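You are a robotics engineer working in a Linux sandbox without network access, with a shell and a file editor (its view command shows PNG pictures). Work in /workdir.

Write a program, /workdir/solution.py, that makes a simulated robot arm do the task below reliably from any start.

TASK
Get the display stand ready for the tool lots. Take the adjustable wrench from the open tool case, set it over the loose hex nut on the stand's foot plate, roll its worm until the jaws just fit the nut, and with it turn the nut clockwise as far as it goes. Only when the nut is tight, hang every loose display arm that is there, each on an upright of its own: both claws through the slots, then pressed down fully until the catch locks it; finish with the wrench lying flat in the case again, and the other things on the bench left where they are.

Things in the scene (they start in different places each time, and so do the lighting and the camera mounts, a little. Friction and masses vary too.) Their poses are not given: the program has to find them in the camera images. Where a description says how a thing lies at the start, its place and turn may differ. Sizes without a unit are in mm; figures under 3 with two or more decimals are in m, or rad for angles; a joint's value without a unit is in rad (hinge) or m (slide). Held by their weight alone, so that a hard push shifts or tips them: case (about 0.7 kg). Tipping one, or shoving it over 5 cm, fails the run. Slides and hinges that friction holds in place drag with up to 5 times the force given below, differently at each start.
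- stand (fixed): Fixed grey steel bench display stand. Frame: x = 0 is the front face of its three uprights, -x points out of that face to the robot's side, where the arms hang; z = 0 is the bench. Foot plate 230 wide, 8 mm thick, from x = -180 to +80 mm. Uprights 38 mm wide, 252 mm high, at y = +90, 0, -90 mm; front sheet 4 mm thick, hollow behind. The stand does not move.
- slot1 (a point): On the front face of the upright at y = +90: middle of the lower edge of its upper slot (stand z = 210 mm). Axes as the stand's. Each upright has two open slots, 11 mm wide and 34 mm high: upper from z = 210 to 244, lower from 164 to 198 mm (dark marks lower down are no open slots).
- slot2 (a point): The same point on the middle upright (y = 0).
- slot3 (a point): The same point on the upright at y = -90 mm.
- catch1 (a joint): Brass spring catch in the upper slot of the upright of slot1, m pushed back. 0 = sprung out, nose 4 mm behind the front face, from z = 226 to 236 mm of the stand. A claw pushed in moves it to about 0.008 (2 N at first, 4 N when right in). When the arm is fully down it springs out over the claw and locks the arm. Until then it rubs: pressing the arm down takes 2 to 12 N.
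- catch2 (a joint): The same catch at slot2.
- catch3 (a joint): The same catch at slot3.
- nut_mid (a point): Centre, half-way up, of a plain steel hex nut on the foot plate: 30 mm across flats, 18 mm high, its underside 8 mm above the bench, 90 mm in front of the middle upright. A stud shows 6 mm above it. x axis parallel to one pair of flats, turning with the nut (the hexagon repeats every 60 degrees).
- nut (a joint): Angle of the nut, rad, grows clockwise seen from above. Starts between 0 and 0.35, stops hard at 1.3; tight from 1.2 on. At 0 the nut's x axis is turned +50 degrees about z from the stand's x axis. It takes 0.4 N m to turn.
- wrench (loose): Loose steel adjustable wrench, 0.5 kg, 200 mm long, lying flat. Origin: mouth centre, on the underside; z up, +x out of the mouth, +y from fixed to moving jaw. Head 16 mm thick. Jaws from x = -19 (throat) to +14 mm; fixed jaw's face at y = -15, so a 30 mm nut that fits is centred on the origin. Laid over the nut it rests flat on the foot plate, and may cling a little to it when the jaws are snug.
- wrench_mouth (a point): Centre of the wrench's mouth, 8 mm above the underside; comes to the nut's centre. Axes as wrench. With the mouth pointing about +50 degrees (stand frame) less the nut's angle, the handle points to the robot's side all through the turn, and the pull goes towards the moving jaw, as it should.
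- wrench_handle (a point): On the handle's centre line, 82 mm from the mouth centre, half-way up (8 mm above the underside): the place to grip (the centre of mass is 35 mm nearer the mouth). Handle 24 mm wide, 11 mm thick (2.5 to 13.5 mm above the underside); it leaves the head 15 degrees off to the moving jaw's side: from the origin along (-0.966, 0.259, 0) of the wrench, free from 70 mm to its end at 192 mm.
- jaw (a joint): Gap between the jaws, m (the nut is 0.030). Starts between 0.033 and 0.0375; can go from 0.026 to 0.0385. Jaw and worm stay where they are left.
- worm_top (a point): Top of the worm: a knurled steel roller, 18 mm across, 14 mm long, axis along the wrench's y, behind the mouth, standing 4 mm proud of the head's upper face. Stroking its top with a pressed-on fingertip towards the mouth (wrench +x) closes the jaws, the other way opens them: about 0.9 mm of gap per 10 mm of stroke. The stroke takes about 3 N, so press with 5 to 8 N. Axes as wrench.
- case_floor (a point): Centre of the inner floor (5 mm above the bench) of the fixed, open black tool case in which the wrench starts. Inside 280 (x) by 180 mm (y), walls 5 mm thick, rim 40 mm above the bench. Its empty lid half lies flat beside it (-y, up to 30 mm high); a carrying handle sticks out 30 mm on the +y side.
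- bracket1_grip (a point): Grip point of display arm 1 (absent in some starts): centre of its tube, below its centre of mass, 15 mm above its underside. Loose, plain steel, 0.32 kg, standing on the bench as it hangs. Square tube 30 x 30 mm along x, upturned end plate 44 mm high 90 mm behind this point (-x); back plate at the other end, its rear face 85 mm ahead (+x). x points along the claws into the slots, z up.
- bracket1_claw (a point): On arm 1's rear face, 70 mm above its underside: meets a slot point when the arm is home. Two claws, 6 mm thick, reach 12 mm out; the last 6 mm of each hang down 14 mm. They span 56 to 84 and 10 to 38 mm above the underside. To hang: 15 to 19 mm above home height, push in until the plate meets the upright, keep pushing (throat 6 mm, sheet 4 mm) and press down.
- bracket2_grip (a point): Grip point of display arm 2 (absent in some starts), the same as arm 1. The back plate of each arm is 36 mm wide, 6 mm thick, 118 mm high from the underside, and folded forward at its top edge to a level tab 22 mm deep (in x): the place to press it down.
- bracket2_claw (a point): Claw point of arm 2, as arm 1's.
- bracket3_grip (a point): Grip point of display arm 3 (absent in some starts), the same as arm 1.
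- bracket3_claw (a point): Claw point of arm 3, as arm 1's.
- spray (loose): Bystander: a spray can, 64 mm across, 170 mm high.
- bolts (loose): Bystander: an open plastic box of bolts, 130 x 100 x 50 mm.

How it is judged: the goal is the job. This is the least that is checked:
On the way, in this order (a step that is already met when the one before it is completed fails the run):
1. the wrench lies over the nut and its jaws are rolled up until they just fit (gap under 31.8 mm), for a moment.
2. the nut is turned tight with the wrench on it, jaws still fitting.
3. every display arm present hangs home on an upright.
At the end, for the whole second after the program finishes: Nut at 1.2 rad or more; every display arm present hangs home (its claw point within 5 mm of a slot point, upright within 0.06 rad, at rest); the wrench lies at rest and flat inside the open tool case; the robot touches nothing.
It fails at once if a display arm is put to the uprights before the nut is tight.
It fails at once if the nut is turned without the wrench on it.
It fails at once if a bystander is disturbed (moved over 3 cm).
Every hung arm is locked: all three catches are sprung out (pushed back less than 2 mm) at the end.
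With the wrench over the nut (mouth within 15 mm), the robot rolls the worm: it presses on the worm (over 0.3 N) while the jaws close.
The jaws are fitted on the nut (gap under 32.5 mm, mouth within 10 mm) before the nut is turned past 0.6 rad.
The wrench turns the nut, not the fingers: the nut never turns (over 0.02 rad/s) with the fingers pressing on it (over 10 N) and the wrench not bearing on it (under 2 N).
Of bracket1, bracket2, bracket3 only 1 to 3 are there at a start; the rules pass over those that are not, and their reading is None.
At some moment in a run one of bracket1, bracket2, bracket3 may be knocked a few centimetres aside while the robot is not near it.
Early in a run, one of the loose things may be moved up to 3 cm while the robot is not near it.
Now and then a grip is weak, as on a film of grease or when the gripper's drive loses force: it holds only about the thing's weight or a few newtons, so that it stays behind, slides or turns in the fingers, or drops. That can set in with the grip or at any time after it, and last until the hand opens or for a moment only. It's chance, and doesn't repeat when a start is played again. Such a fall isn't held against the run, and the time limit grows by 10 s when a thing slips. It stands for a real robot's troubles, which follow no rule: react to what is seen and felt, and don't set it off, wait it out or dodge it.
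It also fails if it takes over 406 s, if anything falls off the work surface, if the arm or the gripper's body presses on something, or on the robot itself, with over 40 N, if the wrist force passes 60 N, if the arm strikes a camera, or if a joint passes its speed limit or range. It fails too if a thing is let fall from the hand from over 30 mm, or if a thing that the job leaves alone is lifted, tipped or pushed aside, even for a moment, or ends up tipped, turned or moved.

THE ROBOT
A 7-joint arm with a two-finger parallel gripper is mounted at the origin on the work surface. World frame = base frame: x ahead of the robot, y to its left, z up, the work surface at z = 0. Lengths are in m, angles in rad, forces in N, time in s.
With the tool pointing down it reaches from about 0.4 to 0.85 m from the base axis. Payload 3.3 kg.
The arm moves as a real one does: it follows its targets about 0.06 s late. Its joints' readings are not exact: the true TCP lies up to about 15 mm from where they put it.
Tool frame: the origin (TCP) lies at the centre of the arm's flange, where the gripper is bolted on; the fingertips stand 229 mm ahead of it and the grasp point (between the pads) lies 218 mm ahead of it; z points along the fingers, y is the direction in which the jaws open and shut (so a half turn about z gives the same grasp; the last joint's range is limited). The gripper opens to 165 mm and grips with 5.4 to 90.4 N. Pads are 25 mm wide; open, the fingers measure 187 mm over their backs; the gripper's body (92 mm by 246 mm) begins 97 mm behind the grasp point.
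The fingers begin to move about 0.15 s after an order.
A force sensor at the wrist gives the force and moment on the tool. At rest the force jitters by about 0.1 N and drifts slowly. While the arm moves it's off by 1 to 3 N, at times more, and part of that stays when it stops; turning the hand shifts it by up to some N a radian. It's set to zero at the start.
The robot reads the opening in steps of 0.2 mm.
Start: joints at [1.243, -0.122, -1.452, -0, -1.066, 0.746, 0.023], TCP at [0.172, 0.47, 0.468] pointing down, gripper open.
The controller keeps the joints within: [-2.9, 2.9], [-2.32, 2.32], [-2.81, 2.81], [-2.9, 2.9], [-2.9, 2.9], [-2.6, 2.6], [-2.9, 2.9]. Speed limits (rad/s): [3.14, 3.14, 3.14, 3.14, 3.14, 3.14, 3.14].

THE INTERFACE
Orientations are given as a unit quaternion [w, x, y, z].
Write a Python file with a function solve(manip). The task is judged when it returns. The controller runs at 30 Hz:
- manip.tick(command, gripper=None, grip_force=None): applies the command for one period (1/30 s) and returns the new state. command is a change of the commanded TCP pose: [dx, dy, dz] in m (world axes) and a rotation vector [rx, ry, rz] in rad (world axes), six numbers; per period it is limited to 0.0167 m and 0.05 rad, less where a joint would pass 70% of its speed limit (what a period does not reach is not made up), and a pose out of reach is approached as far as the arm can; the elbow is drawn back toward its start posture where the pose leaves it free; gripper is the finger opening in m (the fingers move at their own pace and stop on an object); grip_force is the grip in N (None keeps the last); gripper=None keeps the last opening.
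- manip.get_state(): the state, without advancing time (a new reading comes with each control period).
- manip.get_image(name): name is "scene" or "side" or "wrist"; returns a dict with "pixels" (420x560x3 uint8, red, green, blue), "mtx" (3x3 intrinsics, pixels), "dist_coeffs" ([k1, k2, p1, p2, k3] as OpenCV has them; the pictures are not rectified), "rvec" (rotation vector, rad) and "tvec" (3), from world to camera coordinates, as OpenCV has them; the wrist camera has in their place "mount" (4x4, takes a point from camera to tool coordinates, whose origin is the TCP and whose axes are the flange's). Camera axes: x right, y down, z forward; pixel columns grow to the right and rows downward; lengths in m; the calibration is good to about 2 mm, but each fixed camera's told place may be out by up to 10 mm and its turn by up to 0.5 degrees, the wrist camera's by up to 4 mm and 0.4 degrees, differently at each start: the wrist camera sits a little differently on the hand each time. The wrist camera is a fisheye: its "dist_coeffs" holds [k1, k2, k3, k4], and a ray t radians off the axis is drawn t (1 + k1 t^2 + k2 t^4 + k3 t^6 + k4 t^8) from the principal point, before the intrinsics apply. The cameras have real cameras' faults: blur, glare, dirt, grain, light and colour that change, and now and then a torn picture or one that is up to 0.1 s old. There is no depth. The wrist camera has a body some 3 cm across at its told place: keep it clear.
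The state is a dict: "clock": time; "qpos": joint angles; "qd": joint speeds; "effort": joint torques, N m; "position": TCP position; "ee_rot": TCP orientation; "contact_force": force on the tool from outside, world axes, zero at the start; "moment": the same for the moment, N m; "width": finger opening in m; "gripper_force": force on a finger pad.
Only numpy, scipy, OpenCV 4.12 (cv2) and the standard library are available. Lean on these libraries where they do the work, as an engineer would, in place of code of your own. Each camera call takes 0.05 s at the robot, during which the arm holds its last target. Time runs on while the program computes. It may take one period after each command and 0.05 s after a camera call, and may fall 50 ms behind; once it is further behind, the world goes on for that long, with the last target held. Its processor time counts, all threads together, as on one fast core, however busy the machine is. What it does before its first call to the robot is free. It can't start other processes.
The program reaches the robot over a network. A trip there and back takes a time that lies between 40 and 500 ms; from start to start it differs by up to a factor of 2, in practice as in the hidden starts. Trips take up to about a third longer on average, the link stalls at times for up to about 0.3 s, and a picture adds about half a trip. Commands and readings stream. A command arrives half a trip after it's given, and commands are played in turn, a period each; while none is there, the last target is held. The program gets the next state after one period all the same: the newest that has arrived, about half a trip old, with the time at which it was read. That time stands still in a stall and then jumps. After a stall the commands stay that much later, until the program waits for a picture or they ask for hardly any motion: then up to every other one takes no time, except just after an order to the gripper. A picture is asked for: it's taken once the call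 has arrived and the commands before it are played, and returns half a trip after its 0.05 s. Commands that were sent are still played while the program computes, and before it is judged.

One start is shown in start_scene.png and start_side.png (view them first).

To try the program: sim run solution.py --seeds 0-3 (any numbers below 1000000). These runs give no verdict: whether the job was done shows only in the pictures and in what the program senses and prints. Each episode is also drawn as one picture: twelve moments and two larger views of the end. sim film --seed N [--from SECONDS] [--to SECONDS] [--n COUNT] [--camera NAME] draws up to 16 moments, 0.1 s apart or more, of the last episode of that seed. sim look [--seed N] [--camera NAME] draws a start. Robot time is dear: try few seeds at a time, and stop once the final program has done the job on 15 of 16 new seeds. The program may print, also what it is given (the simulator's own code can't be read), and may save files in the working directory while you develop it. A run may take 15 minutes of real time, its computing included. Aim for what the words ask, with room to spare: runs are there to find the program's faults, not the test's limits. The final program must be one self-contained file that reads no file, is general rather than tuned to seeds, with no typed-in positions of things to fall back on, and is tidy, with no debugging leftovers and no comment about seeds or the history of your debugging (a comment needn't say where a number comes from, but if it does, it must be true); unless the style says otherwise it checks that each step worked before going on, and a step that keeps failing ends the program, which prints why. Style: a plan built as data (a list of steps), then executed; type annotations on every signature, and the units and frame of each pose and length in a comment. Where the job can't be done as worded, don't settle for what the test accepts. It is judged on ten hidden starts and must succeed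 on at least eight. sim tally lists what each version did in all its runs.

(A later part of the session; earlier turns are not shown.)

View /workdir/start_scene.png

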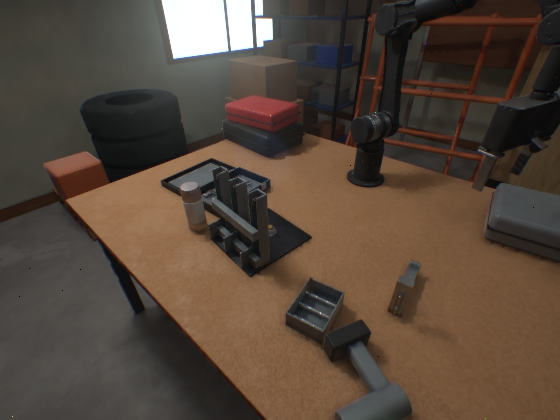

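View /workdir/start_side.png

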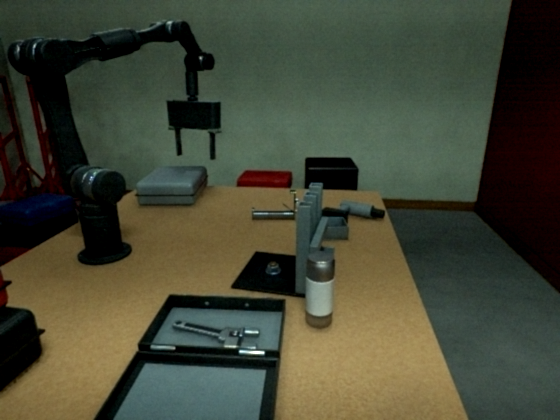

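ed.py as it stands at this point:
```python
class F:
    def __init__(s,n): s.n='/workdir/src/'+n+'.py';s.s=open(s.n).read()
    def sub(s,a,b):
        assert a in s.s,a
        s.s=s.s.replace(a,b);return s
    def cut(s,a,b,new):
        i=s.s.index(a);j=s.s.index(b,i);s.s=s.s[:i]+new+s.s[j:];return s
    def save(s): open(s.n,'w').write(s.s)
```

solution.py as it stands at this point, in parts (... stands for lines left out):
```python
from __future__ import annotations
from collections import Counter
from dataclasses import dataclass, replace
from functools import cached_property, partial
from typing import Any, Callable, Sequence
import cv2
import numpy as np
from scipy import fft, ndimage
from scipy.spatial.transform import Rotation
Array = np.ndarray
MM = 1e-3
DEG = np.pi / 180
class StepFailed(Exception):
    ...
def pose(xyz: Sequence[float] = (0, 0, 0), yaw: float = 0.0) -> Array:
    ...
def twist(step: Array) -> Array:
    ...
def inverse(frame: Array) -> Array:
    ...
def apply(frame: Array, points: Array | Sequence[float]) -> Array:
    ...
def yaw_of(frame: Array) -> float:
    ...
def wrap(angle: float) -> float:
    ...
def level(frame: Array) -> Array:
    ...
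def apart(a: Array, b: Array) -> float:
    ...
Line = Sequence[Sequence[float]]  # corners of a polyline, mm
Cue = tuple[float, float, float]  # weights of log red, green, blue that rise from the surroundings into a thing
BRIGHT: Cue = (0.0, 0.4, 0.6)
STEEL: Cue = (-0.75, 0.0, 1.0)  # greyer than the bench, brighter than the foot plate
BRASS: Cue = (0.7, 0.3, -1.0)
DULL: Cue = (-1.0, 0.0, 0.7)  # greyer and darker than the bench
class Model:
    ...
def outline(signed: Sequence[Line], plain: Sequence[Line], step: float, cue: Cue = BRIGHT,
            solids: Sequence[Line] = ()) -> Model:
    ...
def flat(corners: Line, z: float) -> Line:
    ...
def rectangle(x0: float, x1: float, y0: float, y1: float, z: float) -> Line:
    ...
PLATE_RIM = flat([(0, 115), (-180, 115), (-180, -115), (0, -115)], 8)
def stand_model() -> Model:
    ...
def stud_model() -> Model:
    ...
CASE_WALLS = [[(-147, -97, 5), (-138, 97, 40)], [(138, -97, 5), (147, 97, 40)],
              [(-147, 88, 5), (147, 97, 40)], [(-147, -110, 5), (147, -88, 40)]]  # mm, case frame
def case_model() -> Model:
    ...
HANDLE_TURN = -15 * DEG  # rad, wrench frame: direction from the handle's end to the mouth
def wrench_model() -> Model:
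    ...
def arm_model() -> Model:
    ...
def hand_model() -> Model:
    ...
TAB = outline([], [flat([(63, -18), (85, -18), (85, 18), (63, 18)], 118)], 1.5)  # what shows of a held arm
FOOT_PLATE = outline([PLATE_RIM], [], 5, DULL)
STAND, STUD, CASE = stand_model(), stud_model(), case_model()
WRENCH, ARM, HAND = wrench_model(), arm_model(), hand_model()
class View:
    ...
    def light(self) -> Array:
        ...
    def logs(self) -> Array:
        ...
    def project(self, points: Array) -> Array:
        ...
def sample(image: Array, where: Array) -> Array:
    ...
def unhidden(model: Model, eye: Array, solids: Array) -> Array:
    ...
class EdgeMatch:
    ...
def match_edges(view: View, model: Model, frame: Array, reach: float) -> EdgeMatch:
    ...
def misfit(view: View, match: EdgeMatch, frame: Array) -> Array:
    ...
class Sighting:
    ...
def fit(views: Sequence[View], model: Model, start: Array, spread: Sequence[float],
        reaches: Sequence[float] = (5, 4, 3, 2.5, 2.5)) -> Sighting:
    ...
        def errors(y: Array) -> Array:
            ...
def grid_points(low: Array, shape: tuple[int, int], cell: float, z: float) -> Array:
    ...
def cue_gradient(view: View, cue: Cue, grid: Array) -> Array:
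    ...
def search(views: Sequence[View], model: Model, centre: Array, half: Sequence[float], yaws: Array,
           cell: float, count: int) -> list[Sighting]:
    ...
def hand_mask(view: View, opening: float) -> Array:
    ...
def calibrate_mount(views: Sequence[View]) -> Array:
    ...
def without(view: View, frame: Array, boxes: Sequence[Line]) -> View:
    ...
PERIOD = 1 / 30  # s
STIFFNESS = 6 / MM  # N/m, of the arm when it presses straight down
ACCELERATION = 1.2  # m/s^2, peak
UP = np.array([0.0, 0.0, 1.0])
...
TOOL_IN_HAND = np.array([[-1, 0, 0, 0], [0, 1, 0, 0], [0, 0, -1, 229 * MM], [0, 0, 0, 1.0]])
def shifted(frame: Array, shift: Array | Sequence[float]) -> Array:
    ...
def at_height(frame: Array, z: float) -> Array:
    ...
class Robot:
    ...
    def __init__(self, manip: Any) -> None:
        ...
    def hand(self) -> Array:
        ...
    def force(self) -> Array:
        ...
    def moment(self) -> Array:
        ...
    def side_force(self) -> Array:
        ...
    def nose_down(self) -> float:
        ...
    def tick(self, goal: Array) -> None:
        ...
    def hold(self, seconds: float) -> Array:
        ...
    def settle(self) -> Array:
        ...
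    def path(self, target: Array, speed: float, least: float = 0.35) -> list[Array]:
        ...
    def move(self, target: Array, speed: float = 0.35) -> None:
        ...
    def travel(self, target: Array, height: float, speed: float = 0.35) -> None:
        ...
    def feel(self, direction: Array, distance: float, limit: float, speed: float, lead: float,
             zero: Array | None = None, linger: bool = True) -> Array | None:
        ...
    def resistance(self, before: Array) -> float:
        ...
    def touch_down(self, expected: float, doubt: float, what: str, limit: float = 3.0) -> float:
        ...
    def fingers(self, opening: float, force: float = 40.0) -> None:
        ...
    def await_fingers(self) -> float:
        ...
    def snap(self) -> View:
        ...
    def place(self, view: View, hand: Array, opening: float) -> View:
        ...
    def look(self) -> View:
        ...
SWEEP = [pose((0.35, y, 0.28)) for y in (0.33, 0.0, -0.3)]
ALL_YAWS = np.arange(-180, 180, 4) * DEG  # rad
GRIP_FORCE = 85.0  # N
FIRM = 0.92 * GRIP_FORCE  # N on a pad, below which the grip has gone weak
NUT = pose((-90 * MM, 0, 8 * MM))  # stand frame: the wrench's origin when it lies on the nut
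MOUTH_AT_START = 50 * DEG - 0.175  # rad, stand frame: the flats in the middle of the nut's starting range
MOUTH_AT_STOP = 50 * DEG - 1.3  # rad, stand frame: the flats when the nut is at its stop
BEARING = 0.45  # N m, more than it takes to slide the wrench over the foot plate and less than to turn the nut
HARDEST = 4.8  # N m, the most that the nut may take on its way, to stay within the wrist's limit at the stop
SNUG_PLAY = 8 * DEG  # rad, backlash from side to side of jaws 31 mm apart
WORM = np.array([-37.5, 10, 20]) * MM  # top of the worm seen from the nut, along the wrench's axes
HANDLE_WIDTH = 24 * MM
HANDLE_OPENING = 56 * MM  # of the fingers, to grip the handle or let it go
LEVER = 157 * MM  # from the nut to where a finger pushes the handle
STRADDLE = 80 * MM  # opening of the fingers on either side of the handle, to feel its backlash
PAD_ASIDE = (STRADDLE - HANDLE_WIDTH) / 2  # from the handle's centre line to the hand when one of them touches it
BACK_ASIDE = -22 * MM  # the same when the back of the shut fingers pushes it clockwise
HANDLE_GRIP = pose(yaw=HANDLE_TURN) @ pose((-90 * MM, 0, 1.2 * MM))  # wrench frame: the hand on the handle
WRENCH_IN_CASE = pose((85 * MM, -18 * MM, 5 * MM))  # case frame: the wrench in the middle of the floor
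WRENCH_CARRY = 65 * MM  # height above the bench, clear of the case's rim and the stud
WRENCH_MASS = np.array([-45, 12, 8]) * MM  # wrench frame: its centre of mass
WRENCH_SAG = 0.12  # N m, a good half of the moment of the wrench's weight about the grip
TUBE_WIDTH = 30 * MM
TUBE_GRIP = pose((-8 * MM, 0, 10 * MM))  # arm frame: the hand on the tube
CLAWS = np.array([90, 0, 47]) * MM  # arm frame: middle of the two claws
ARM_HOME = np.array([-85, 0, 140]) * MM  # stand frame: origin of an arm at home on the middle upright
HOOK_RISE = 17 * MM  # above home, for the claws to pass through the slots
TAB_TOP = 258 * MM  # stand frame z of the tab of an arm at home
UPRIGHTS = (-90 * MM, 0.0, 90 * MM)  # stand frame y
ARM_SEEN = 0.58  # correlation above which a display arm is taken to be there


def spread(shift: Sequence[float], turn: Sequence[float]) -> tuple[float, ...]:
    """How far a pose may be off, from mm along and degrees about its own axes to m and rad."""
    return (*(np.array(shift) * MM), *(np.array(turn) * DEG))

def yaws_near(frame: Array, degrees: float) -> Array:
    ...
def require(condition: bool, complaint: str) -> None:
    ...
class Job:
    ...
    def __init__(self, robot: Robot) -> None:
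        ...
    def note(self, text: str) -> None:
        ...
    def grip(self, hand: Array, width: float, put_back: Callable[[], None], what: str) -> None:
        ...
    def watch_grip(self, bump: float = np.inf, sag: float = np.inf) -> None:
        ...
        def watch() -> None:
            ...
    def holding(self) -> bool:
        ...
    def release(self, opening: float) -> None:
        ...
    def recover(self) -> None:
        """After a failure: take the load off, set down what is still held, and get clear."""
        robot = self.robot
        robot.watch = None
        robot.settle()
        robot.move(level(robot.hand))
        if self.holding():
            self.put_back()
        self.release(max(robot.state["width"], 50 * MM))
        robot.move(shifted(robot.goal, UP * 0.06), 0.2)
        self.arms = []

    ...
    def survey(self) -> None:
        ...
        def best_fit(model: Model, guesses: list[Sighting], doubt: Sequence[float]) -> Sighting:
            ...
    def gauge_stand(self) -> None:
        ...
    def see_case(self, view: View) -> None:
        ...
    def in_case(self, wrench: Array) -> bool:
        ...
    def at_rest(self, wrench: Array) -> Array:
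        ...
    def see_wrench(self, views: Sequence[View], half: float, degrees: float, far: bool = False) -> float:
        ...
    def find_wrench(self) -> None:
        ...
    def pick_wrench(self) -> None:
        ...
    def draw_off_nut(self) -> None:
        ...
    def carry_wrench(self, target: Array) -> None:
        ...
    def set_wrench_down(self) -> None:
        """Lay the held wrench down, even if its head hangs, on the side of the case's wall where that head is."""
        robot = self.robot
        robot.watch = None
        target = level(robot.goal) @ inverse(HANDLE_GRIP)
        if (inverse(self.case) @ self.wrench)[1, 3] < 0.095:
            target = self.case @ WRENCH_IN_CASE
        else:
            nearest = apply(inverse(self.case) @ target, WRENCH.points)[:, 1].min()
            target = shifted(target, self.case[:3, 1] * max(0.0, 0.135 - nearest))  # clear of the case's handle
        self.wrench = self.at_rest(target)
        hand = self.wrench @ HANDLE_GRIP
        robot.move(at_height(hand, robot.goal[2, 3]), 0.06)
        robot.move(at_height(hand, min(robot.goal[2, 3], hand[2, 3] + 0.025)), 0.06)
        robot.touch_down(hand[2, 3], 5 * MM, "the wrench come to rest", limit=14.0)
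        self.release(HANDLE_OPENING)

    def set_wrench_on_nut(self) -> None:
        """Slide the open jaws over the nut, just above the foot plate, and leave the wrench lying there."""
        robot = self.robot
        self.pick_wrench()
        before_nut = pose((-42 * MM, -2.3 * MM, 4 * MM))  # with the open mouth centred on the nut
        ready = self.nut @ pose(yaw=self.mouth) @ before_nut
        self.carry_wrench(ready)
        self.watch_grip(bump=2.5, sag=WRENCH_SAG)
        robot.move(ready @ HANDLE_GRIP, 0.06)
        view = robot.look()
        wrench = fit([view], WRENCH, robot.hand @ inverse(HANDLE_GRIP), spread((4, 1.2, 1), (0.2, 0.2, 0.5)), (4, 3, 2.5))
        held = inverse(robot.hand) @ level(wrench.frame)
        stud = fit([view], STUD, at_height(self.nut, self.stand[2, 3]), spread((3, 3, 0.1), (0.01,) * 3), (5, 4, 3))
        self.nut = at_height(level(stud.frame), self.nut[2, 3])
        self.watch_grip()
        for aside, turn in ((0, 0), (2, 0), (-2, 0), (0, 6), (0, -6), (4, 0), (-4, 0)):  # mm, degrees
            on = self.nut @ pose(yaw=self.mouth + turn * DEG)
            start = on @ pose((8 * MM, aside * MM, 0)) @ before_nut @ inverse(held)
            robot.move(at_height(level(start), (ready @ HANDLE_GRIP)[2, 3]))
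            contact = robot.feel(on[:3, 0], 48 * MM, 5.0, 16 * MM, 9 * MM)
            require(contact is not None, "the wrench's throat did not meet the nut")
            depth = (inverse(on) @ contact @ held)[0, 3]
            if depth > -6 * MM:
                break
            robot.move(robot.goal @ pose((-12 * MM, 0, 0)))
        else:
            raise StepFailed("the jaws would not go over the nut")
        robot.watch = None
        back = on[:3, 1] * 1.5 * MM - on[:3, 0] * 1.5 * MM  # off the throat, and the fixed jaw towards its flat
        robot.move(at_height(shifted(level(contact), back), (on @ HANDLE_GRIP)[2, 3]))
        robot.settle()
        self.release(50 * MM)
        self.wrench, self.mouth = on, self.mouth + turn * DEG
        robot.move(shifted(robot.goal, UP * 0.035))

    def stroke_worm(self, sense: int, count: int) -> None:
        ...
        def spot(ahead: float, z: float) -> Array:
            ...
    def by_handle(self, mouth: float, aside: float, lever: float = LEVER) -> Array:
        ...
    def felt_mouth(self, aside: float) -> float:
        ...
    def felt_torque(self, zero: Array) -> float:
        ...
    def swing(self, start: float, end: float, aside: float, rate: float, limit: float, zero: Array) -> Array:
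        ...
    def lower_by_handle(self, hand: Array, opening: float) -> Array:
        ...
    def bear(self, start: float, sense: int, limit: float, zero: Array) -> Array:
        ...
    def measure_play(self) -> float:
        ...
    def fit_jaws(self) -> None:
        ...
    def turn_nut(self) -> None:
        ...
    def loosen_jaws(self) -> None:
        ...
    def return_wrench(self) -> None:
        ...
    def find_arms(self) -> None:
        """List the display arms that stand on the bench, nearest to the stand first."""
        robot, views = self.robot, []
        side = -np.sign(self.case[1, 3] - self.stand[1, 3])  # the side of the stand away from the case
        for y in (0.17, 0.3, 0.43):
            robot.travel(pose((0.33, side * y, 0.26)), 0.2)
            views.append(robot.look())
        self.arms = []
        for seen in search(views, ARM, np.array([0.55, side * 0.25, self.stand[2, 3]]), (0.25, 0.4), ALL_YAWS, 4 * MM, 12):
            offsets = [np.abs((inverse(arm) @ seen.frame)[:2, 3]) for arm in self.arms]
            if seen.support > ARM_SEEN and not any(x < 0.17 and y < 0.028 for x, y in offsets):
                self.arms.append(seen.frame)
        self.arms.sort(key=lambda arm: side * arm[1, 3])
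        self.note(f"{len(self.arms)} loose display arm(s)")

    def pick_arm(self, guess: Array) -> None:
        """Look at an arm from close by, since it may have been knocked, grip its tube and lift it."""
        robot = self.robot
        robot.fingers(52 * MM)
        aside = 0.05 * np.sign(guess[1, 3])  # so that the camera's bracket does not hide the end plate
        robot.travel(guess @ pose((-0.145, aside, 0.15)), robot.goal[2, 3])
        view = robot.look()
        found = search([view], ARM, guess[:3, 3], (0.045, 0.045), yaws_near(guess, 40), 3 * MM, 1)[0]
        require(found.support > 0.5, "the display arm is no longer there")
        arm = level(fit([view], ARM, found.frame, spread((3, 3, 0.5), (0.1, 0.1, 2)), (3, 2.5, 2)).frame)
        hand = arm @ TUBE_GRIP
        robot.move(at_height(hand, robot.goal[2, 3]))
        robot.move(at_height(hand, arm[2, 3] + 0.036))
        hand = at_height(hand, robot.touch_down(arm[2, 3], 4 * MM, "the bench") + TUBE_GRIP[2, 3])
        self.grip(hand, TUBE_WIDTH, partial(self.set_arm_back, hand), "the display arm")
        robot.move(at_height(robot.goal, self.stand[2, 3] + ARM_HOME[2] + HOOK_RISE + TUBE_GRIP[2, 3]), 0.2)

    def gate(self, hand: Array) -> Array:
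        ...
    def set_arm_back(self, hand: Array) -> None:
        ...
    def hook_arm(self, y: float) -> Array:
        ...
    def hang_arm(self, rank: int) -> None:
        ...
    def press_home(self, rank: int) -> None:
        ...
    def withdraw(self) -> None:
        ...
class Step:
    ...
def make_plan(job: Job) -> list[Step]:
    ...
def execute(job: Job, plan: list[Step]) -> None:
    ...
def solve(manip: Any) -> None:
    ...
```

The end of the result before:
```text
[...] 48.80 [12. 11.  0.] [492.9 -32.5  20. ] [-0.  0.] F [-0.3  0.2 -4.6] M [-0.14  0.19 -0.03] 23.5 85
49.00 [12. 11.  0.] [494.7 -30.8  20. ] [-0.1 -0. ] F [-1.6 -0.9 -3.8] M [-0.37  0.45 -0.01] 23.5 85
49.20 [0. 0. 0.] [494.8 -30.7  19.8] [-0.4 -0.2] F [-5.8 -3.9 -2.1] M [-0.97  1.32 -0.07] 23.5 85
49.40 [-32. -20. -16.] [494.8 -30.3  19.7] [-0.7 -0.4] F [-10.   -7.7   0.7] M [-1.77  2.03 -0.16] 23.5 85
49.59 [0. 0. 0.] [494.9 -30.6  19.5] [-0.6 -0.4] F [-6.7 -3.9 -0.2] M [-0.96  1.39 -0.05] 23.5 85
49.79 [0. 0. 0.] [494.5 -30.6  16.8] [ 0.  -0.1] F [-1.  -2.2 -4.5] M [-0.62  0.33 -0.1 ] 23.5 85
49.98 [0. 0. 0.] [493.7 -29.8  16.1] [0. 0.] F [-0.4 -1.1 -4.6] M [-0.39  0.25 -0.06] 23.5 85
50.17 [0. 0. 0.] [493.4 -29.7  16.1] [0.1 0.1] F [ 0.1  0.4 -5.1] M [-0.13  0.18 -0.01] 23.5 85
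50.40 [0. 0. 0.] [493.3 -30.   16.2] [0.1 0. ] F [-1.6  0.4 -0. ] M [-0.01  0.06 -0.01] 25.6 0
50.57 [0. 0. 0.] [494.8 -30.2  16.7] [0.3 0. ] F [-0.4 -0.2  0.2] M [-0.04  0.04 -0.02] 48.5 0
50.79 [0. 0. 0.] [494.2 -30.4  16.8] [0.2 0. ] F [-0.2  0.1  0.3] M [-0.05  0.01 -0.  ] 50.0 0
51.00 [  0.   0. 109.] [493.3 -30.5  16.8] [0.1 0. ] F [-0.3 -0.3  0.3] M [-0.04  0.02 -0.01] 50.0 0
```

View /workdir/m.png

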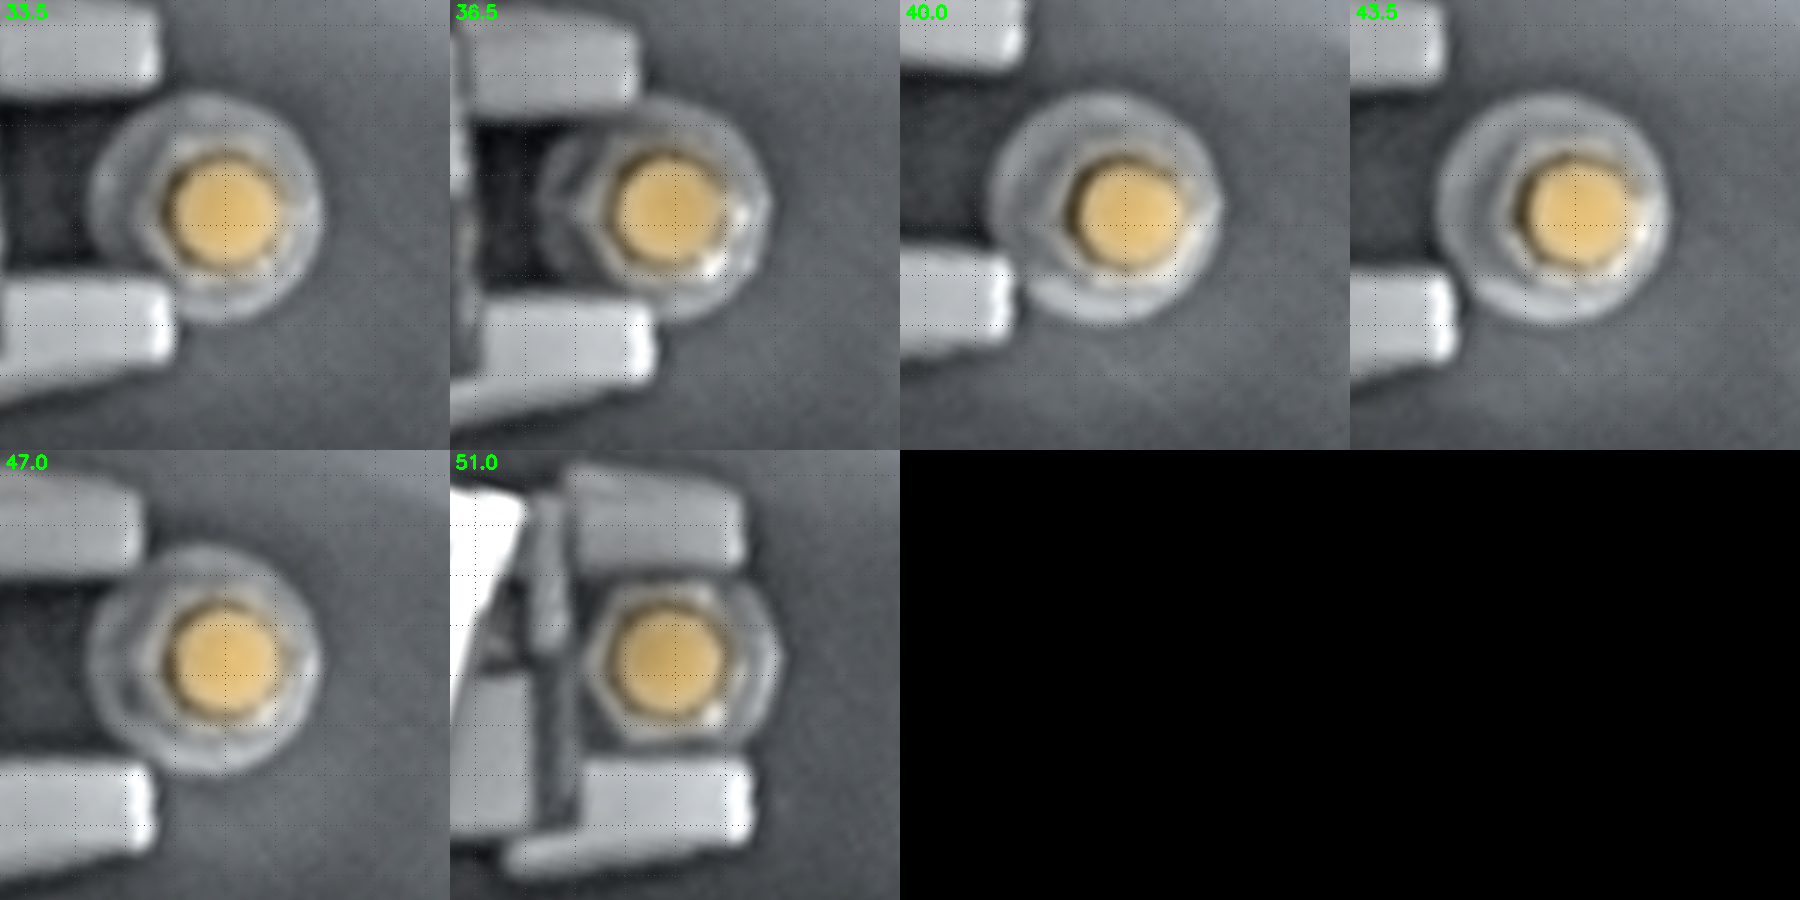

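```bash
cd /workdir && python3 - <<'E'
from ed import F
import re
f=F('e_job')
f.cut('''        for aside, turn in ((0, 0), (2, 0)''','''        robot.watch = None
        back =''','''        aside = 0.0  # m, to the moving jaw's side
        for turn, step in zip((0, 0, 0, 7, 7, -7, -7, 0, 0), (2.2, 2.2) + (1.3,) * 7):  # degrees, mm
            on = self.nut @ pose(yaw=self.mouth + turn * DEG)
            start = on @ pose((8 * MM, aside, 0)) @ before_nut @ inverse(held)
            robot.move(at_height(level(start), (ready @ HANDLE_GRIP)[2, 3]))
            zero, untwisted = robot.settle(), robot.moment[2]
            contact = robot.feel(on[:3, 0], 48 * MM, 6.0, 16 * MM, 9 * MM, zero)
            require(contact is not None, "the wrench's throat did not meet the nut")
            if (inverse(on) @ contact @ held)[0, 3] > -6 * MM:
                break
            # The moving jaw's tip is in line with the grip and the fixed jaw's 38 mm beside it: that twists the hand.
            lever = (untwisted - robot.moment[2]) / ((zero - robot.force) @ on[:3, 0])
            aside += step * MM * (-1 if lever > 18 * MM else 1)
            self.note(f"the {'fixed' if lever > 18 * MM else 'moving'} jaw's tip met the nut")
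            robot.move(robot.goal @ pose((-12 * MM, 0, 0)))
        else:
            raise StepFailed("the jaws would not go over the nut")
''')
f.sub("ARM_SEEN = 0.58","ARM_SEEN = 0.65")
f.sub('''        for seen in search(views, ARM, np.array([0.55, side * 0.25, self.stand[2, 3]]), (0.25, 0.4), ALL_YAWS, 4 * MM, 12):
''','''        middle = np.array([0.55, side * 0.25, self.stand[2, 3]])
        for seen in search(views, ARM, middle, (0.25, 0.4), yaws_near(self.stand, 70), 4 * MM, 12):
''')
f.sub('''robot.travel(guess @ pose((-0.145, aside, 0.15)), robot.goal[2, 3])''','''robot.travel(pose(guess[:3, 3] + (-0.145, aside, 0.15)), robot.goal[2, 3])''')
f.s=re.sub(r'.*self\.note\(f"DBG.*\n','',f.s)
f.save()
E
cat src/[a-z]_*.py > solution.py; awk 'length>120{print FILENAME":"FNR}' src/*.py; cat src/e_job.py | head -c 29500
```

```text
src/e_job.py:289
# ---------------------------------------------------------------- the job

# Hand poses (m, world frame) from which the camera sweeps the part of the bench that the arm can reach.
SWEEP = [pose((0.35, y, 0.28)) for y in (0.33, 0.0, -0.3)]
ALL_YAWS = np.arange(-180, 180, 4) * DEG  # rad
GRIP_FORCE = 85.0  # N
FIRM = 0.92 * GRIP_FORCE  # N on a pad, below which the grip has gone weak

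NUT = pose((-90 * MM, 0, 8 * MM))  # stand frame: the wrench's origin when it lies on the nut
MOUTH_AT_START = 50 * DEG - 0.175  # rad, stand frame: the flats in the middle of the nut's starting range
MOUTH_AT_STOP = 50 * DEG - 1.3  # rad, stand frame: the flats when the nut is at its stop
BEARING = 0.45  # N m, more than it takes to slide the wrench over the foot plate and less than to turn the nut
HARDEST = 4.8  # N m, the most that the nut may take on its way, to stay within the wrist's limit at the stop
SNUG_PLAY = 8 * DEG  # rad, backlash from side to side of jaws 31 mm apart
WORM = np.array([-37.5, 10, 20]) * MM  # top of the worm seen from the nut, along the wrench's axes
HANDLE_WIDTH = 24 * MM
HANDLE_OPENING = 56 * MM  # of the fingers, to grip the handle or let it go
LEVER = 157 * MM  # from the nut to where a finger pushes the handle
STRADDLE = 80 * MM  # opening of the fingers on either side of the handle, to feel its backlash
PAD_ASIDE = (STRADDLE - HANDLE_WIDTH) / 2  # from the handle's centre line to the hand when one of them touches it
BACK_ASIDE = -22 * MM  # the same when the back of the shut fingers pushes it clockwise
HANDLE_GRIP = pose(yaw=HANDLE_TURN) @ pose((-90 * MM, 0, 1.2 * MM))  # wrench frame: the hand on the handle
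WRENCH_IN_CASE = pose((85 * MM, -18 * MM, 5 * MM))  # case frame: the wrench in the middle of the floor
WRENCH_CARRY = 65 * MM  # height above the bench, clear of the case's rim and the stud
WRENCH_MASS = np.array([-45, 12, 8]) * MM  # wrench frame: its centre of mass
WRENCH_SAG = 0.12  # N m, a good half of the moment of the wrench's weight about the grip

TUBE_WIDTH = 30 * MM
TUBE_GRIP = pose((-8 * MM, 0, 10 * MM))  # arm frame: the hand on the tube
CLAWS = np.array([90, 0, 47]) * MM  # arm frame: middle of the two claws
ARM_HOME = np.array([-85, 0, 140]) * MM  # stand frame: origin of an arm at home on the middle upright
HOOK_RISE = 17 * MM  # above home, for the claws to pass through the slots
TAB_TOP = 258 * MM  # stand frame z of the tab of an arm at home
UPRIGHTS = (-90 * MM, 0.0, 90 * MM)  # stand frame y
ARM_SEEN = 0.65  # correlation above which a display arm is taken to be there


def spread(shift: Sequence[float], turn: Sequence[float]) -> tuple[float, ...]:
    """How far a pose may be off, from mm along and degrees about its own axes to m and rad."""
    return (*(np.array(shift) * MM), *(np.array(turn) * DEG))


def yaws_near(frame: Array, degrees: float) -> Array:
    """Headings (rad, world) within some degrees of a pose's."""
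    return yaw_of(frame) + np.arange(-degrees, degrees + 1, 2) * DEG


def require(condition: bool, complaint: str) -> None:
    if not condition:
        raise StepFailed(complaint)


class Job:
    """What is known about the bench, and the steps that act on it.

    Poses are in m in the world frame of the joint readings. That frame is a little warped, so each thing is looked
    at again, and its height is felt, close to where the hand will work on it.
    """

    def __init__(self, robot: Robot) -> None:
        self.robot = robot
        self.stand = self.case = self.wrench = np.eye(4)
        self.nut = np.eye(4)  # on the foot plate under the stud, axes as the stand's
        self.mouth = MOUTH_AT_START  # rad, stand frame: where the wrench points while it is on the nut
        self.drag = 0.0  # N m that the nut takes just before its stop
        self.clings = False  # whether the jaws may be too snug to come off the nut
        self.press = 8.0  # N on the worm
        self.arms: list[Array] = []  # loose display arms
        self.tabs: dict[int, Array] = {}  # for each hooked arm, the hand pose that presses it home
        self.all_hung = False
        self.arm_count = 0  # the most display arms there have been, hung and loose together
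        self.put_back: Callable[[], None] | None = None  # sets down what the hand holds
        self.held_width = 0.0  # m

    def note(self, text: str) -> None:
        print(f"{self.robot.state['clock']:6.1f} s  {text}")

    # ------------------------------------------------------------ gripping and recovering

    def grip(self, hand: Array, width: float, put_back: Callable[[], None], what: str) -> None:
        """Go to `hand` (world) and grip a thing `width` (m) wide; `put_back` sets it down if a step fails."""
        robot = self.robot
        robot.move(hand)
        robot.fingers(0.0, GRIP_FORCE)
        opening = robot.await_fingers()
        require(abs(opening - width) < 2.5 * MM, f"the fingers closed to {opening / MM:.1f} mm on {what}")
        require(robot.state["gripper_force"] > FIRM, f"the grip on {what} is weak")
        self.put_back, self.held_width = put_back, width
        self.watch_grip()

    def watch_grip(self, bump: float = np.inf, sag: float = np.inf) -> None:
        """From now on, fail if the grip goes weak or empty, if something pushes the thing sideways with `bump` (N),
        or if the moment of its weight suddenly changes by `sag` (N m) because it turns between the pads."""
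        robot = self.robot
        zero, usual, clock = robot.side_force, robot.nose_down, robot.state["clock"]
        bumps = sags = 0

        def watch() -> None:
            nonlocal usual, clock, bumps, sags
            require(self.holding(), "it slipped out of the fingers")
            require(robot.state["gripper_force"] > FIRM, "the grip went weak")
            if robot.state["clock"] > clock:
                clock, usual = robot.state["clock"], usual + 0.04 * (robot.nose_down - usual)
                bumps = bumps + 1 if np.linalg.norm(robot.side_force - zero) > bump else 0
                sags = sags + 1 if abs(robot.nose_down - usual) > sag else 0
                require(bumps < 3, "it ran into something")
                require(sags < 5, "it turned in the fingers")

        robot.watch = watch

    def holding(self) -> bool:
        return self.put_back is not None and abs(self.robot.state["width"] - self.held_width) < 3.5 * MM

    def release(self, opening: float) -> None:
        """Open the fingers to `opening` (m)."""
        self.robot.watch = self.put_back = None
        self.robot.fingers(opening)
        self.robot.await_fingers()

    def recover(self) -> None:
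        """After a failure: take the load off, set down what is still held, and get clear."""
        robot = self.robot
        robot.watch = None
        robot.settle()
        robot.move(level(robot.hand))
        if self.holding():
            self.put_back()
        self.release(max(robot.state["width"], 50 * MM))
        robot.move(shifted(robot.goal, UP * 0.06), 0.2)
        self.arms = []

    # ------------------------------------------------------------ finding the stand and the case

    def survey(self) -> None:
        """Calibrate the wrist camera on the open fingers, and find the stand and the case."""
        robot, shots = self.robot, []
        robot.fingers(0.165)
        for hand in SWEEP:
            robot.travel(hand, 0.23)
            shots.append((robot.snap(), robot.hand, robot.state["width"]))
        robot.mount = calibrate_mount([shot[0] for shot in shots])
        views = [robot.place(*shot) for shot in shots]

        def best_fit(model: Model, guesses: list[Sighting], doubt: Sequence[float]) -> Sighting:
            return max((fit([min(views, key=lambda v: apart(v.camera, g.frame))], model, g.frame, doubt,
                            (7, 5, 4, 3, 2.5)) for g in guesses), key=lambda seen: seen.support)

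        facing = yaws_near(np.eye(4), 60)  # both face the robot
        plates = search(views, FOOT_PLATE, np.array([0.65, 0, 0]), (0.25, 0.5), facing, 5 * MM, 6)
        stand = best_fit(STAND, plates, spread((10, 10, 8), (0.3, 0.3, 3)))
        require(stand.support > 0.33, "the stand was not seen")
        cases = search(views, CASE, np.array([0.55, 0, stand.frame[2, 3]]), (0.3, 0.6), facing, 6 * MM, 5)
        case = best_fit(CASE, cases, spread((15, 15, 2), (0.2, 0.2, 3)))
        require(case.support > 0.33, "the case was not seen")
        self.stand, self.case = level(stand.frame), level(case.frame)

    def gauge_stand(self) -> None:
        """Look at the stand from close by and feel the height of its foot plate."""
        robot = self.robot
        robot.fingers(0.06)
        robot.travel(self.stand @ pose((-0.23, 0, 0.18)), 0.18)
        view = robot.look()
        robot.move(self.stand @ pose((-0.155, 0, 22 * MM)))
        bench = robot.touch_down(self.stand[2, 3] + 8 * MM, 12 * MM, "the foot plate") - 8 * MM
        robot.move(self.stand @ pose((-0.2, 0, 0.11)))
        seen = fit([view], STAND, at_height(self.stand, bench), spread((5, 5, 1), (0.3, 0.3, 2)))
        require(seen.support > 0.3, "the stand is not where it was first seen")
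        self.stand, self.case = at_height(level(seen.frame), bench), at_height(self.case, bench)
        self.nut, self.wrench = self.stand @ NUT, self.case @ WRENCH_IN_CASE

    def see_case(self, view: View) -> None:
        guess = search([view], CASE, self.case[:3, 3], (0.05, 0.05), yaws_near(self.case, 16), 4 * MM, 1)[0]
        if guess.support > 0.5:
            seen = fit([view], CASE, guess.frame, spread((5, 5, 1), (0.2, 0.2, 2)))
            self.case = at_height(level(seen.frame), self.case[2, 3])

    # ------------------------------------------------------------ the wrench

    def in_case(self, wrench: Array) -> bool:
        """Whether a wrench at this pose (world) lies wholly between the case's walls."""
        return bool((np.abs(apply(inverse(self.case) @ wrench, WRENCH.points)[:, :2]) < (0.143, 0.093)).all())

    def at_rest(self, wrench: Array) -> Array:
        """The wrench's pose (world) brought to the height of what lies under it: case, foot plate or bench."""
        if self.in_case(wrench):
            return at_height(wrench, self.case[2, 3] + 5 * MM)
        x, y = apply(inverse(self.stand) @ wrench, WRENCH_MASS)[:2]
        return at_height(wrench, self.stand[2, 3] + (8 * MM if x > -0.18 and abs(y) < 0.115 else 0))

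    def see_wrench(self, views: Sequence[View], half: float, degrees: float, far: bool = False) -> float:
        """Find the wrench within `half` (m) and some `degrees` of where it is believed to be; returns the correlation.

        With `far`, a clearly better match further off, in any direction, is taken instead.
        """
        views = [without(view, self.case, CASE_WALLS) for view in views]
        centre = self.wrench[:3, 3]
        found = search(views, WRENCH, centre, (half, half), yaws_near(self.wrench, degrees), 2.5 * MM, 1)[0]
        if far:
            other = search(views, WRENCH, centre, (0.16, 0.16), ALL_YAWS, 3 * MM, 1)[0]
            found = other if other.support > found.support + 0.06 else found
        seen = fit(views, WRENCH, found.frame, spread((2, 2, 0.5), (0.2, 0.2, 1.5)), (3, 2.5, 2))
        self.wrench = self.at_rest(level(seen.frame))
        return found.support

    def find_wrench(self) -> None:
        """Look for the wrench around where it was last, first from higher up and then from close by."""
        robot = self.robot
        robot.fingers(HANDLE_OPENING)
        bench, middle = self.stand[2, 3], self.wrench @ HANDLE_GRIP
        robot.travel(pose(middle[:3, 3], yaw_of(self.stand)) @ pose((-0.125, 0, 0.11)), bench + 0.09)
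        high = robot.look()
        if apart(middle, self.case) < 0.2:
            self.see_case(high)
        self.see_wrench([high], 0.04, 26, far=True)
        robot.move(at_height(self.wrench @ HANDLE_GRIP @ pose((-0.05, 0, 0)), bench + 0.07))
        require(self.see_wrench([high, robot.look()], 0.012, 10) > 0.22, "the wrench was not seen")

    def pick_wrench(self) -> None:
        """Grip the handle, lift the wrench to carrying height, and check that it is level in the fingers."""
        robot = self.robot
        self.loosen_jaws()
        self.find_wrench()
        hand, floor, cased = self.wrench @ HANDLE_GRIP, self.wrench[2, 3], self.in_case(self.wrench)
        robot.move(at_height(hand, robot.goal[2, 3]))
        robot.move(shifted(hand, UP * (0.018 if cased else 0.04)))
        robot.settle()
        empty = robot.nose_down
        if cased:
            floor = robot.touch_down(floor, 4 * MM, "the case's floor")
            self.case = at_height(self.case, floor - 5 * MM)
        else:  # the handle may reach out over the edge of the foot plate
            floor = max(floor - 2 * MM, robot.touch_down(floor - 2 * MM, 7 * MM, "the surface under the wrench"))
        hand = at_height(hand, floor + HANDLE_GRIP[2, 3])
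        self.grip(hand, HANDLE_WIDTH, self.set_wrench_down, "the wrench")
        if apart(self.wrench, self.nut) < 25 * MM:
            self.draw_off_nut()
        robot.move(at_height(robot.goal, hand[2, 3] + 12 * MM), 0.05)
        robot.settle()
        require(robot.nose_down - empty > WRENCH_SAG / 2, "the wrench's head stayed down")
        self.watch_grip(sag=WRENCH_SAG)
        robot.move(at_height(robot.goal, self.stand[2, 3] + WRENCH_CARRY), 0.12)

    def draw_off_nut(self) -> None:
        """Pull the gripped wrench back off the nut, level, because lifting a clinging head would tilt it."""
        robot = self.robot
        start = robot.hand
        stuck = robot.feel(-self.wrench[:3, 0] + 0.08 * UP, 30 * MM, 18.0, 25 * MM, 14 * MM)
        self.clings = stuck is not None or apart(robot.hand, start) < 22 * MM
        if self.clings:
            robot.move(level(start), 0.04)
            raise StepFailed("the wrench clings to the nut")

    def carry_wrench(self, target: Array) -> None:
        """Take the held wrench to above `target` (world), keeping track of where it would fall."""
        robot = self.robot
        self.watch_grip(bump=3.5, sag=WRENCH_SAG)
        for hand in robot.path(at_height(target @ HANDLE_GRIP, robot.goal[2, 3]), 0.13):
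            self.wrench = self.at_rest(level(robot.hand) @ inverse(HANDLE_GRIP))
            robot.tick(hand)
        self.wrench = self.at_rest(target)

    def set_wrench_down(self) -> None:
        """Lay the held wrench down, even if its head hangs, on the side of the case's wall where that head is."""
        robot = self.robot
        robot.watch = None
        target = level(robot.goal) @ inverse(HANDLE_GRIP)
        if (inverse(self.case) @ self.wrench)[1, 3] < 0.095:
            target = self.case @ WRENCH_IN_CASE
        else:
            nearest = apply(inverse(self.case) @ target, WRENCH.points)[:, 1].min()
            target = shifted(target, self.case[:3, 1] * max(0.0, 0.135 - nearest))  # clear of the case's handle
        self.wrench = self.at_rest(target)
        hand = self.wrench @ HANDLE_GRIP
        robot.move(at_height(hand, robot.goal[2, 3]), 0.06)
        robot.move(at_height(hand, min(robot.goal[2, 3], hand[2, 3] + 0.025)), 0.06)
        robot.touch_down(hand[2, 3], 5 * MM, "the wrench come to rest", limit=14.0)
        self.release(HANDLE_OPENING)

    def set_wrench_on_nut(self) -> None:
        """Slide the open jaws over the nut, just above the foot plate, and leave the wrench lying there."""
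        robot = self.robot
        self.pick_wrench()
        before_nut = pose((-42 * MM, -2.3 * MM, 4 * MM))  # with the open mouth centred on the nut
        ready = self.nut @ pose(yaw=self.mouth) @ before_nut
        self.carry_wrench(ready)
        self.watch_grip(bump=2.5, sag=WRENCH_SAG)
        robot.move(ready @ HANDLE_GRIP, 0.06)
        view = robot.look()
        wrench = fit([view], WRENCH, robot.hand @ inverse(HANDLE_GRIP), spread((4, 1.2, 1), (0.2, 0.2, 0.5)), (4, 3, 2.5))
        held = inverse(robot.hand) @ level(wrench.frame)
        stud = fit([view], STUD, at_height(self.nut, self.stand[2, 3]), spread((3, 3, 0.1), (0.01,) * 3), (5, 4, 3))
        self.nut = at_height(level(stud.frame), self.nut[2, 3])
        self.watch_grip()
        aside = 0.0  # m, to the moving jaw's side
        for turn, step in zip((0, 0, 0, 7, 7, -7, -7, 0, 0), (2.2, 2.2) + (1.3,) * 7):  # degrees, mm
            on = self.nut @ pose(yaw=self.mouth + turn * DEG)
            start = on @ pose((8 * MM, aside, 0)) @ before_nut @ inverse(held)
            robot.move(at_height(level(start), (ready @ HANDLE_GRIP)[2, 3]))
            zero, untwisted = robot.settle(), robot.moment[2]
            contact = robot.feel(on[:3, 0], 48 * MM, 6.0, 16 * MM, 9 * MM, zero)
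            require(contact is not None, "the wrench's throat did not meet the nut")
            if (inverse(on) @ contact @ held)[0, 3] > -6 * MM:
                break
            # The moving jaw's tip is in line with the grip and the fixed jaw's 38 mm beside it: that twists the hand.
            lever = (untwisted - robot.moment[2]) / ((zero - robot.force) @ on[:3, 0])
            aside += step * MM * (-1 if lever > 18 * MM else 1)
            self.note(f"the {'fixed' if lever > 18 * MM else 'moving'} jaw's tip met the nut")
            robot.move(robot.goal @ pose((-12 * MM, 0, 0)))
        else:
            raise StepFailed("the jaws would not go over the nut")
        robot.watch = None
        back = on[:3, 1] * 1.5 * MM - on[:3, 0] * 1.5 * MM  # off the throat, and the fixed jaw towards its flat
        robot.move(at_height(shifted(level(contact), back), (on @ HANDLE_GRIP)[2, 3]))
        robot.settle()
        self.release(50 * MM)
        self.wrench, self.mouth = on, self.mouth + turn * DEG
        robot.move(shifted(robot.goal, UP * 0.035))

    def stroke_worm(self, sense: int, count: int) -> None:
        """Stroke the worm `count` times with the shut fingertips: sense +1 closes the jaws, -1 opens them."""
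        robot = self.robot
        wrench = self.nut @ pose(yaw=self.mouth)
        top, along = apply(wrench, WORM), sense * wrench[:3, 0]
        heading = yaw_of(self.stand) + np.clip(self.mouth, -22 * DEG, 22 * DEG)  # keeps the body off the uprights

        def spot(ahead: float, z: float) -> Array:
            """Hand pose `ahead` mm along the stroke from the worm, at height z (m)."""
            return at_height(pose(top + ahead * MM * along, heading), z)

        robot.fingers(0.0, 60.0)
        robot.travel(spot(0, top[2] + 12 * MM), top[2] + 12 * MM)
        robot.await_fingers()
        robot.move(spot(0, top[2] + 4 * MM))
        z = robot.touch_down(top[2], 3 * MM, "the worm")
        require(abs(z - top[2]) < 3 * MM, "the worm is not at its height")
        robot.move(spot(0, z + 4 * MM))
        robot.move(spot(-9, z + 3 * MM), 0.06)
        zero = robot.settle()
        depth = (self.press - 2 - 3 * sense) / STIFFNESS  # dragging the fingertip outwards adds some 3 N of press
        for _ in range(count):
            pressing = []
            for target, speed in ((spot(-9, z - depth), 0.02), (spot(14, z - depth), 0.025),
                                  (spot(10, z + 4 * MM), 0.04), (spot(-9, z + 3 * MM), 0.06)):
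                for hand in robot.path(target, speed):
                    robot.tick(hand)
                    pressing.append(robot.force[2] - zero[2])
            depth += 0.6 * (self.press - np.percentile(pressing, 75)) / STIFFNESS
        robot.move(shifted(robot.goal, UP * 0.012))

    def by_handle(self, mouth: float, aside: float, lever: float = LEVER) -> Array:
        """Hand pose `lever` (m) from the nut and `aside` (m) to the left of the handle, when the wrench points along
        `mouth` (rad, stand frame)."""
        handle = mouth + HANDLE_TURN
        place = apply(self.nut @ pose(yaw=handle), (-lever, aside, 3 * MM))
        return pose(place, yaw_of(self.stand) + max(handle, 0.4 * handle))  # keeps the body off the display arms

    def felt_mouth(self, aside: float) -> float:
        """Where the wrench points (rad, stand frame) if the measured hand is `aside` (m) to the handle's left."""
        x, y = (inverse(self.nut) @ self.robot.hand)[:2, 3]
        return float(np.arctan2(-y, -x) + np.arcsin(aside / np.hypot(x, y)) - HANDLE_TURN)

    def felt_torque(self, zero: Array) -> float:
        """Clockwise torque (N m) that the fingers put on the nut; `zero` is the moment (N m, world) without contact."""
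        moment = self.robot.moment - zero
        force = np.cross(UP, moment) / TOOL_IN_HAND[2, 3]
        return float((moment + np.cross(self.robot.hand[:3, 3] - self.nut[:3, 3], force))[2])

    def swing(self, start: float, end: float, aside: float, rate: float, limit: float, zero: Array) -> Array:
        """Push the handle from `start` to `end` (mouth angles, rad, stand frame) at `rate` (rad/s), or until the
        torque passes `limit` (N m). Returns rows of angle felt (rad) and torque (N m) in the sense of the push.

        The finger spirals inwards, so that its friction keeps the wrench's throat against the nut.
        """
        robot, readings = self.robot, []
        sense = np.sign(start - end)
        lever = np.sqrt(apart(robot.goal, self.nut) ** 2 - aside ** 2)
        robot.move(self.by_handle(start, aside, lever), 0.08)
        for mouth in np.arange(start, end, -sense * rate * PERIOD):
            robot.tick(self.by_handle(mouth, aside, lever - 0.14 * MM * abs(mouth - start) / DEG))
            readings.append((self.felt_mouth(aside), sense * self.felt_torque(zero)))
            if readings[-1][1] > limit:
                break
        return np.array(readings)

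    def lower_by_handle(self, hand: Array, opening: float) -> Array:
        """Come down beside the handle to `hand` (world) with an `opening` (m); returns the moment (N m) there."""
        robot = self.robot
        robot.fingers(opening, GRIP_FORCE)
        robot.move(at_height(robot.goal, max(robot.goal[2, 3], self.nut[2, 3] + 0.03)))
        robot.move(at_height(hand, robot.goal[2, 3]))
        robot.await_fingers()
        robot.move(shifted(hand, UP * 0.015))
        require(robot.feel(-UP, 0.015, 6.0, 22 * MM, 7 * MM) is None, "a finger came down on the handle")
        return robot.moment

    def bear(self, start: float, sense: int, limit: float, zero: Array) -> Array:
        """Swing the handle from `start` (mouth angle, rad), clockwise for `sense` +1, until the jaws bear on the nut
        with `limit` (N m) and go on doing so: jaws that were wedged resist only for a moment. Returns as `swing`."""
        last, readings = start - sense * 42 * DEG, []
        while True:
            readings += [*self.swing(start, last, sense * PAD_ASIDE, 8 * DEG, limit, zero)]
            self.robot.settle()
            start = self.felt_mouth(sense * PAD_ASIDE)
            if sense * self.felt_torque(zero) > 0.9 * limit or sense * (start - last) < 4 * DEG:
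                return np.array(readings)

    def measure_play(self) -> float:
        """Backlash (rad) of the wrench on the nut from side to side; `self.mouth` becomes the middle of it."""
        robot = self.robot
        zero = self.lower_by_handle(self.by_handle(self.mouth, 0), STRADDLE)
        there = self.bear(self.mouth + 8 * DEG, +1, BEARING, zero)
        clockwise, drag = self.felt_mouth(PAD_ASIDE), self.felt_torque(zero)
        free = there[np.argmax(there[:, 1] > BEARING / 3), 0] - there[-1, 0]  # swung before the jaws took hold
        back = self.bear(clockwise - 2 * DEG, -1, max(BEARING, 0.6 * drag), zero)
        play = max(back[-1, 0] - clockwise, free)
        end = self.felt_mouth(-PAD_ASIDE)  # the nut may have given way while the last commands were played
        self.mouth = max(end, clockwise + play) - play / 2
        robot.move(self.by_handle(end, 0), 0.08)
        return play

    def fit_jaws(self) -> None:
        """Roll the worm until the backlash shows that the jaws just fit."""
        robot, strokes, last_play = self.robot, 5, 26 * DEG
        for _ in range(4):
            self.stroke_worm(+1, strokes)
            play = self.measure_play()
            self.note(f"backlash {play / DEG:.1f} degrees")
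            if play < SNUG_PLAY:
                return
            # Jaws that close askew stall on the nut's corners, so square the wrench up before rolling on.
            robot.move(self.by_handle(self.mouth + play / 2 + DEG, PAD_ASIDE), 0.08)
            robot.move(self.by_handle(self.mouth - DEG, PAD_ASIDE), 0.02)
            robot.move(self.by_handle(self.mouth, 0), 0.08)
            if play > last_play - 2 * DEG:
                self.press = min(self.press + 3.5, 18.0)  # the fingertip only skidded
            strokes, last_play = 2 + int(play / (9 * DEG)), play
        raise StepFailed("the jaws do not close on the nut")

    def turn_nut(self) -> None:
        """Push the handle clockwise with the shut fingers until the nut meets its stop."""
        robot = self.robot
        zero = self.lower_by_handle(self.by_handle(self.mouth + 8 * DEG, BACK_ASIDE), 0.0)
        slow_from = min(MOUTH_AT_STOP + 2 * DEG, self.mouth)
        readings = self.swing(self.mouth + 4 * DEG, slow_from, BACK_ASIDE, 14 * DEG, HARDEST, zero)
        self.drag = drag = max(self.drag, readings[-30:, 1].max())
        require(drag < HARDEST, "the nut will not turn")
        readings = self.swing(slow_from, MOUTH_AT_STOP - 32 * DEG, BACK_ASIDE, 5 * DEG, drag + 1.2, zero)
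        self.mouth, torque = readings[-1]
        self.wrench = self.nut @ pose(yaw=self.mouth)
        robot.move(self.by_handle(self.mouth + 5 * DEG, BACK_ASIDE), 0.06)
        robot.move(shifted(robot.goal, UP * 0.04))
        robot.move(self.nut @ pose(yaw=-20 * DEG) @ pose((-0.15, 0.03, 0.05)))
        self.see_wrench([robot.look()], 0.015, 12)
        self.mouth = wrap(yaw_of(self.wrench) - yaw_of(self.stand))
        self.note(f"wrench turned to {self.mouth / DEG:.1f} degrees, torque from {drag:.1f} to {torque:.1f} N m")
        self.clings = apart(self.wrench, self.nut) < 14 * MM
        require(self.clings, "the wrench came off the nut")
        require(torque > drag + 1.2 and self.mouth < MOUTH_AT_STOP + 3 * DEG, "the nut did not reach its stop")

    def loosen_jaws(self) -> None:
        """Roll the worm back a little if the jaws are snug, because snug jaws cling to the nut."""
        if self.clings:
            self.clings = False
            self.stroke_worm(-1, 3)

    def return_wrench(self) -> None:
        robot = self.robot
        self.pick_wrench()
        self.carry_wrench(self.case @ WRENCH_IN_CASE)
        self.set_wrench_down()
        robot.move(shifted(robot.goal, UP * 0.06))
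        self.find_wrench()
        require(self.in_case(self.wrench), "the wrench does not lie inside the case")

    # ------------------------------------------------------------ the display arms

    def find_arms(self) -> None:
        """List the display arms that stand on the bench, nearest to the stand first."""
        robot, views = self.robot, []
        side = -np.sign(self.case[1, 3] - self.stand[1, 3])  # the side of the stand away from the case
        for y in (0.17, 0.3, 0.43):
            robot.travel(pose((0.33, side * y, 0.26)), 0.2)
            views.append(robot.look())
        self.arms = []
        middle = np.array([0.55, side * 0.25, self.stand[2, 3]])
        for seen in search(views, ARM, middle, (0.25, 0.4), yaws_near(self.stand, 70), 4 * MM, 12):
            offsets = [np.abs((inverse(arm) @ seen.frame)[:2, 3]) for arm in self.arms]
            if seen.support > ARM_SEEN and not any(x < 0.17 and y < 0.028 for x, y in offsets):
                self.arms.append(seen.frame)
        self.arms.sort(key=lambda arm: side * arm[1, 3])
        self.note(f"{len(self.arms)} loose display arm(s)")

    def pick_arm(self, guess: Array) -> None:
        """Look at an arm from close by, since it may have been knocked, grip its tube and lift it."""
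        robot = self.robot
        robot.fingers(52 * MM)
        aside = 0.05 * np.sign(guess[1, 3])  # so that the camera's bracket does not hide the end plate
        robot.travel(pose(guess[:3, 3] + (-0.145, aside, 0.15)), robot.goal[2, 3])
        view = robot.look()
        found = search([view], ARM, guess[:3, 3], (0.045, 0.045), yaws_near(guess, 40), 3 * MM, 1)[0]
        require(found.support > 0.5, "the display arm is no longer there")
        arm = level(fit([view], ARM, found.frame, spread((3, 3, 0.5), (0.1, 0.1, 2)), (3, 2.5, 2)).frame)
        hand = arm @ TUBE_GRIP
        robot.move(at_height(hand, robot.goal[2, 3]))
        robot.move(at_height(hand, arm[2, 3] + 0.036))
        hand = at_height(hand, robot.touch_down(arm[2, 3], 4 * MM, "the bench") + TUBE_GRIP[2, 3])
        self.grip(hand, TUBE_WIDTH, partial(self.set_arm_back, hand), "the display arm")
        robot.move(at_height(robot.goal, self.stand[2, 3] + ARM_HOME[2] + HOOK_RISE + TUBE_GRIP[2, 3]), 0.2)

    def gate(self, hand: Array) -> Array:
        """Hand pose on the way between `hand` (world) and the stand's front that keeps a held arm off the uprights."""
        x, y = (inverse(self.stand) @ hand)[:2, 3]
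        return at_height(self.stand @ pose((min(x, -0.13), np.clip(y, -0.17, 0.17), 0)), self.robot.goal[2, 3])

    def set_arm_back(self, hand: Array) -> None:
        """Stand the held arm where it was gripped, with the hand at `hand` (world)."""
        robot = self.robot
        if apart(rob
```

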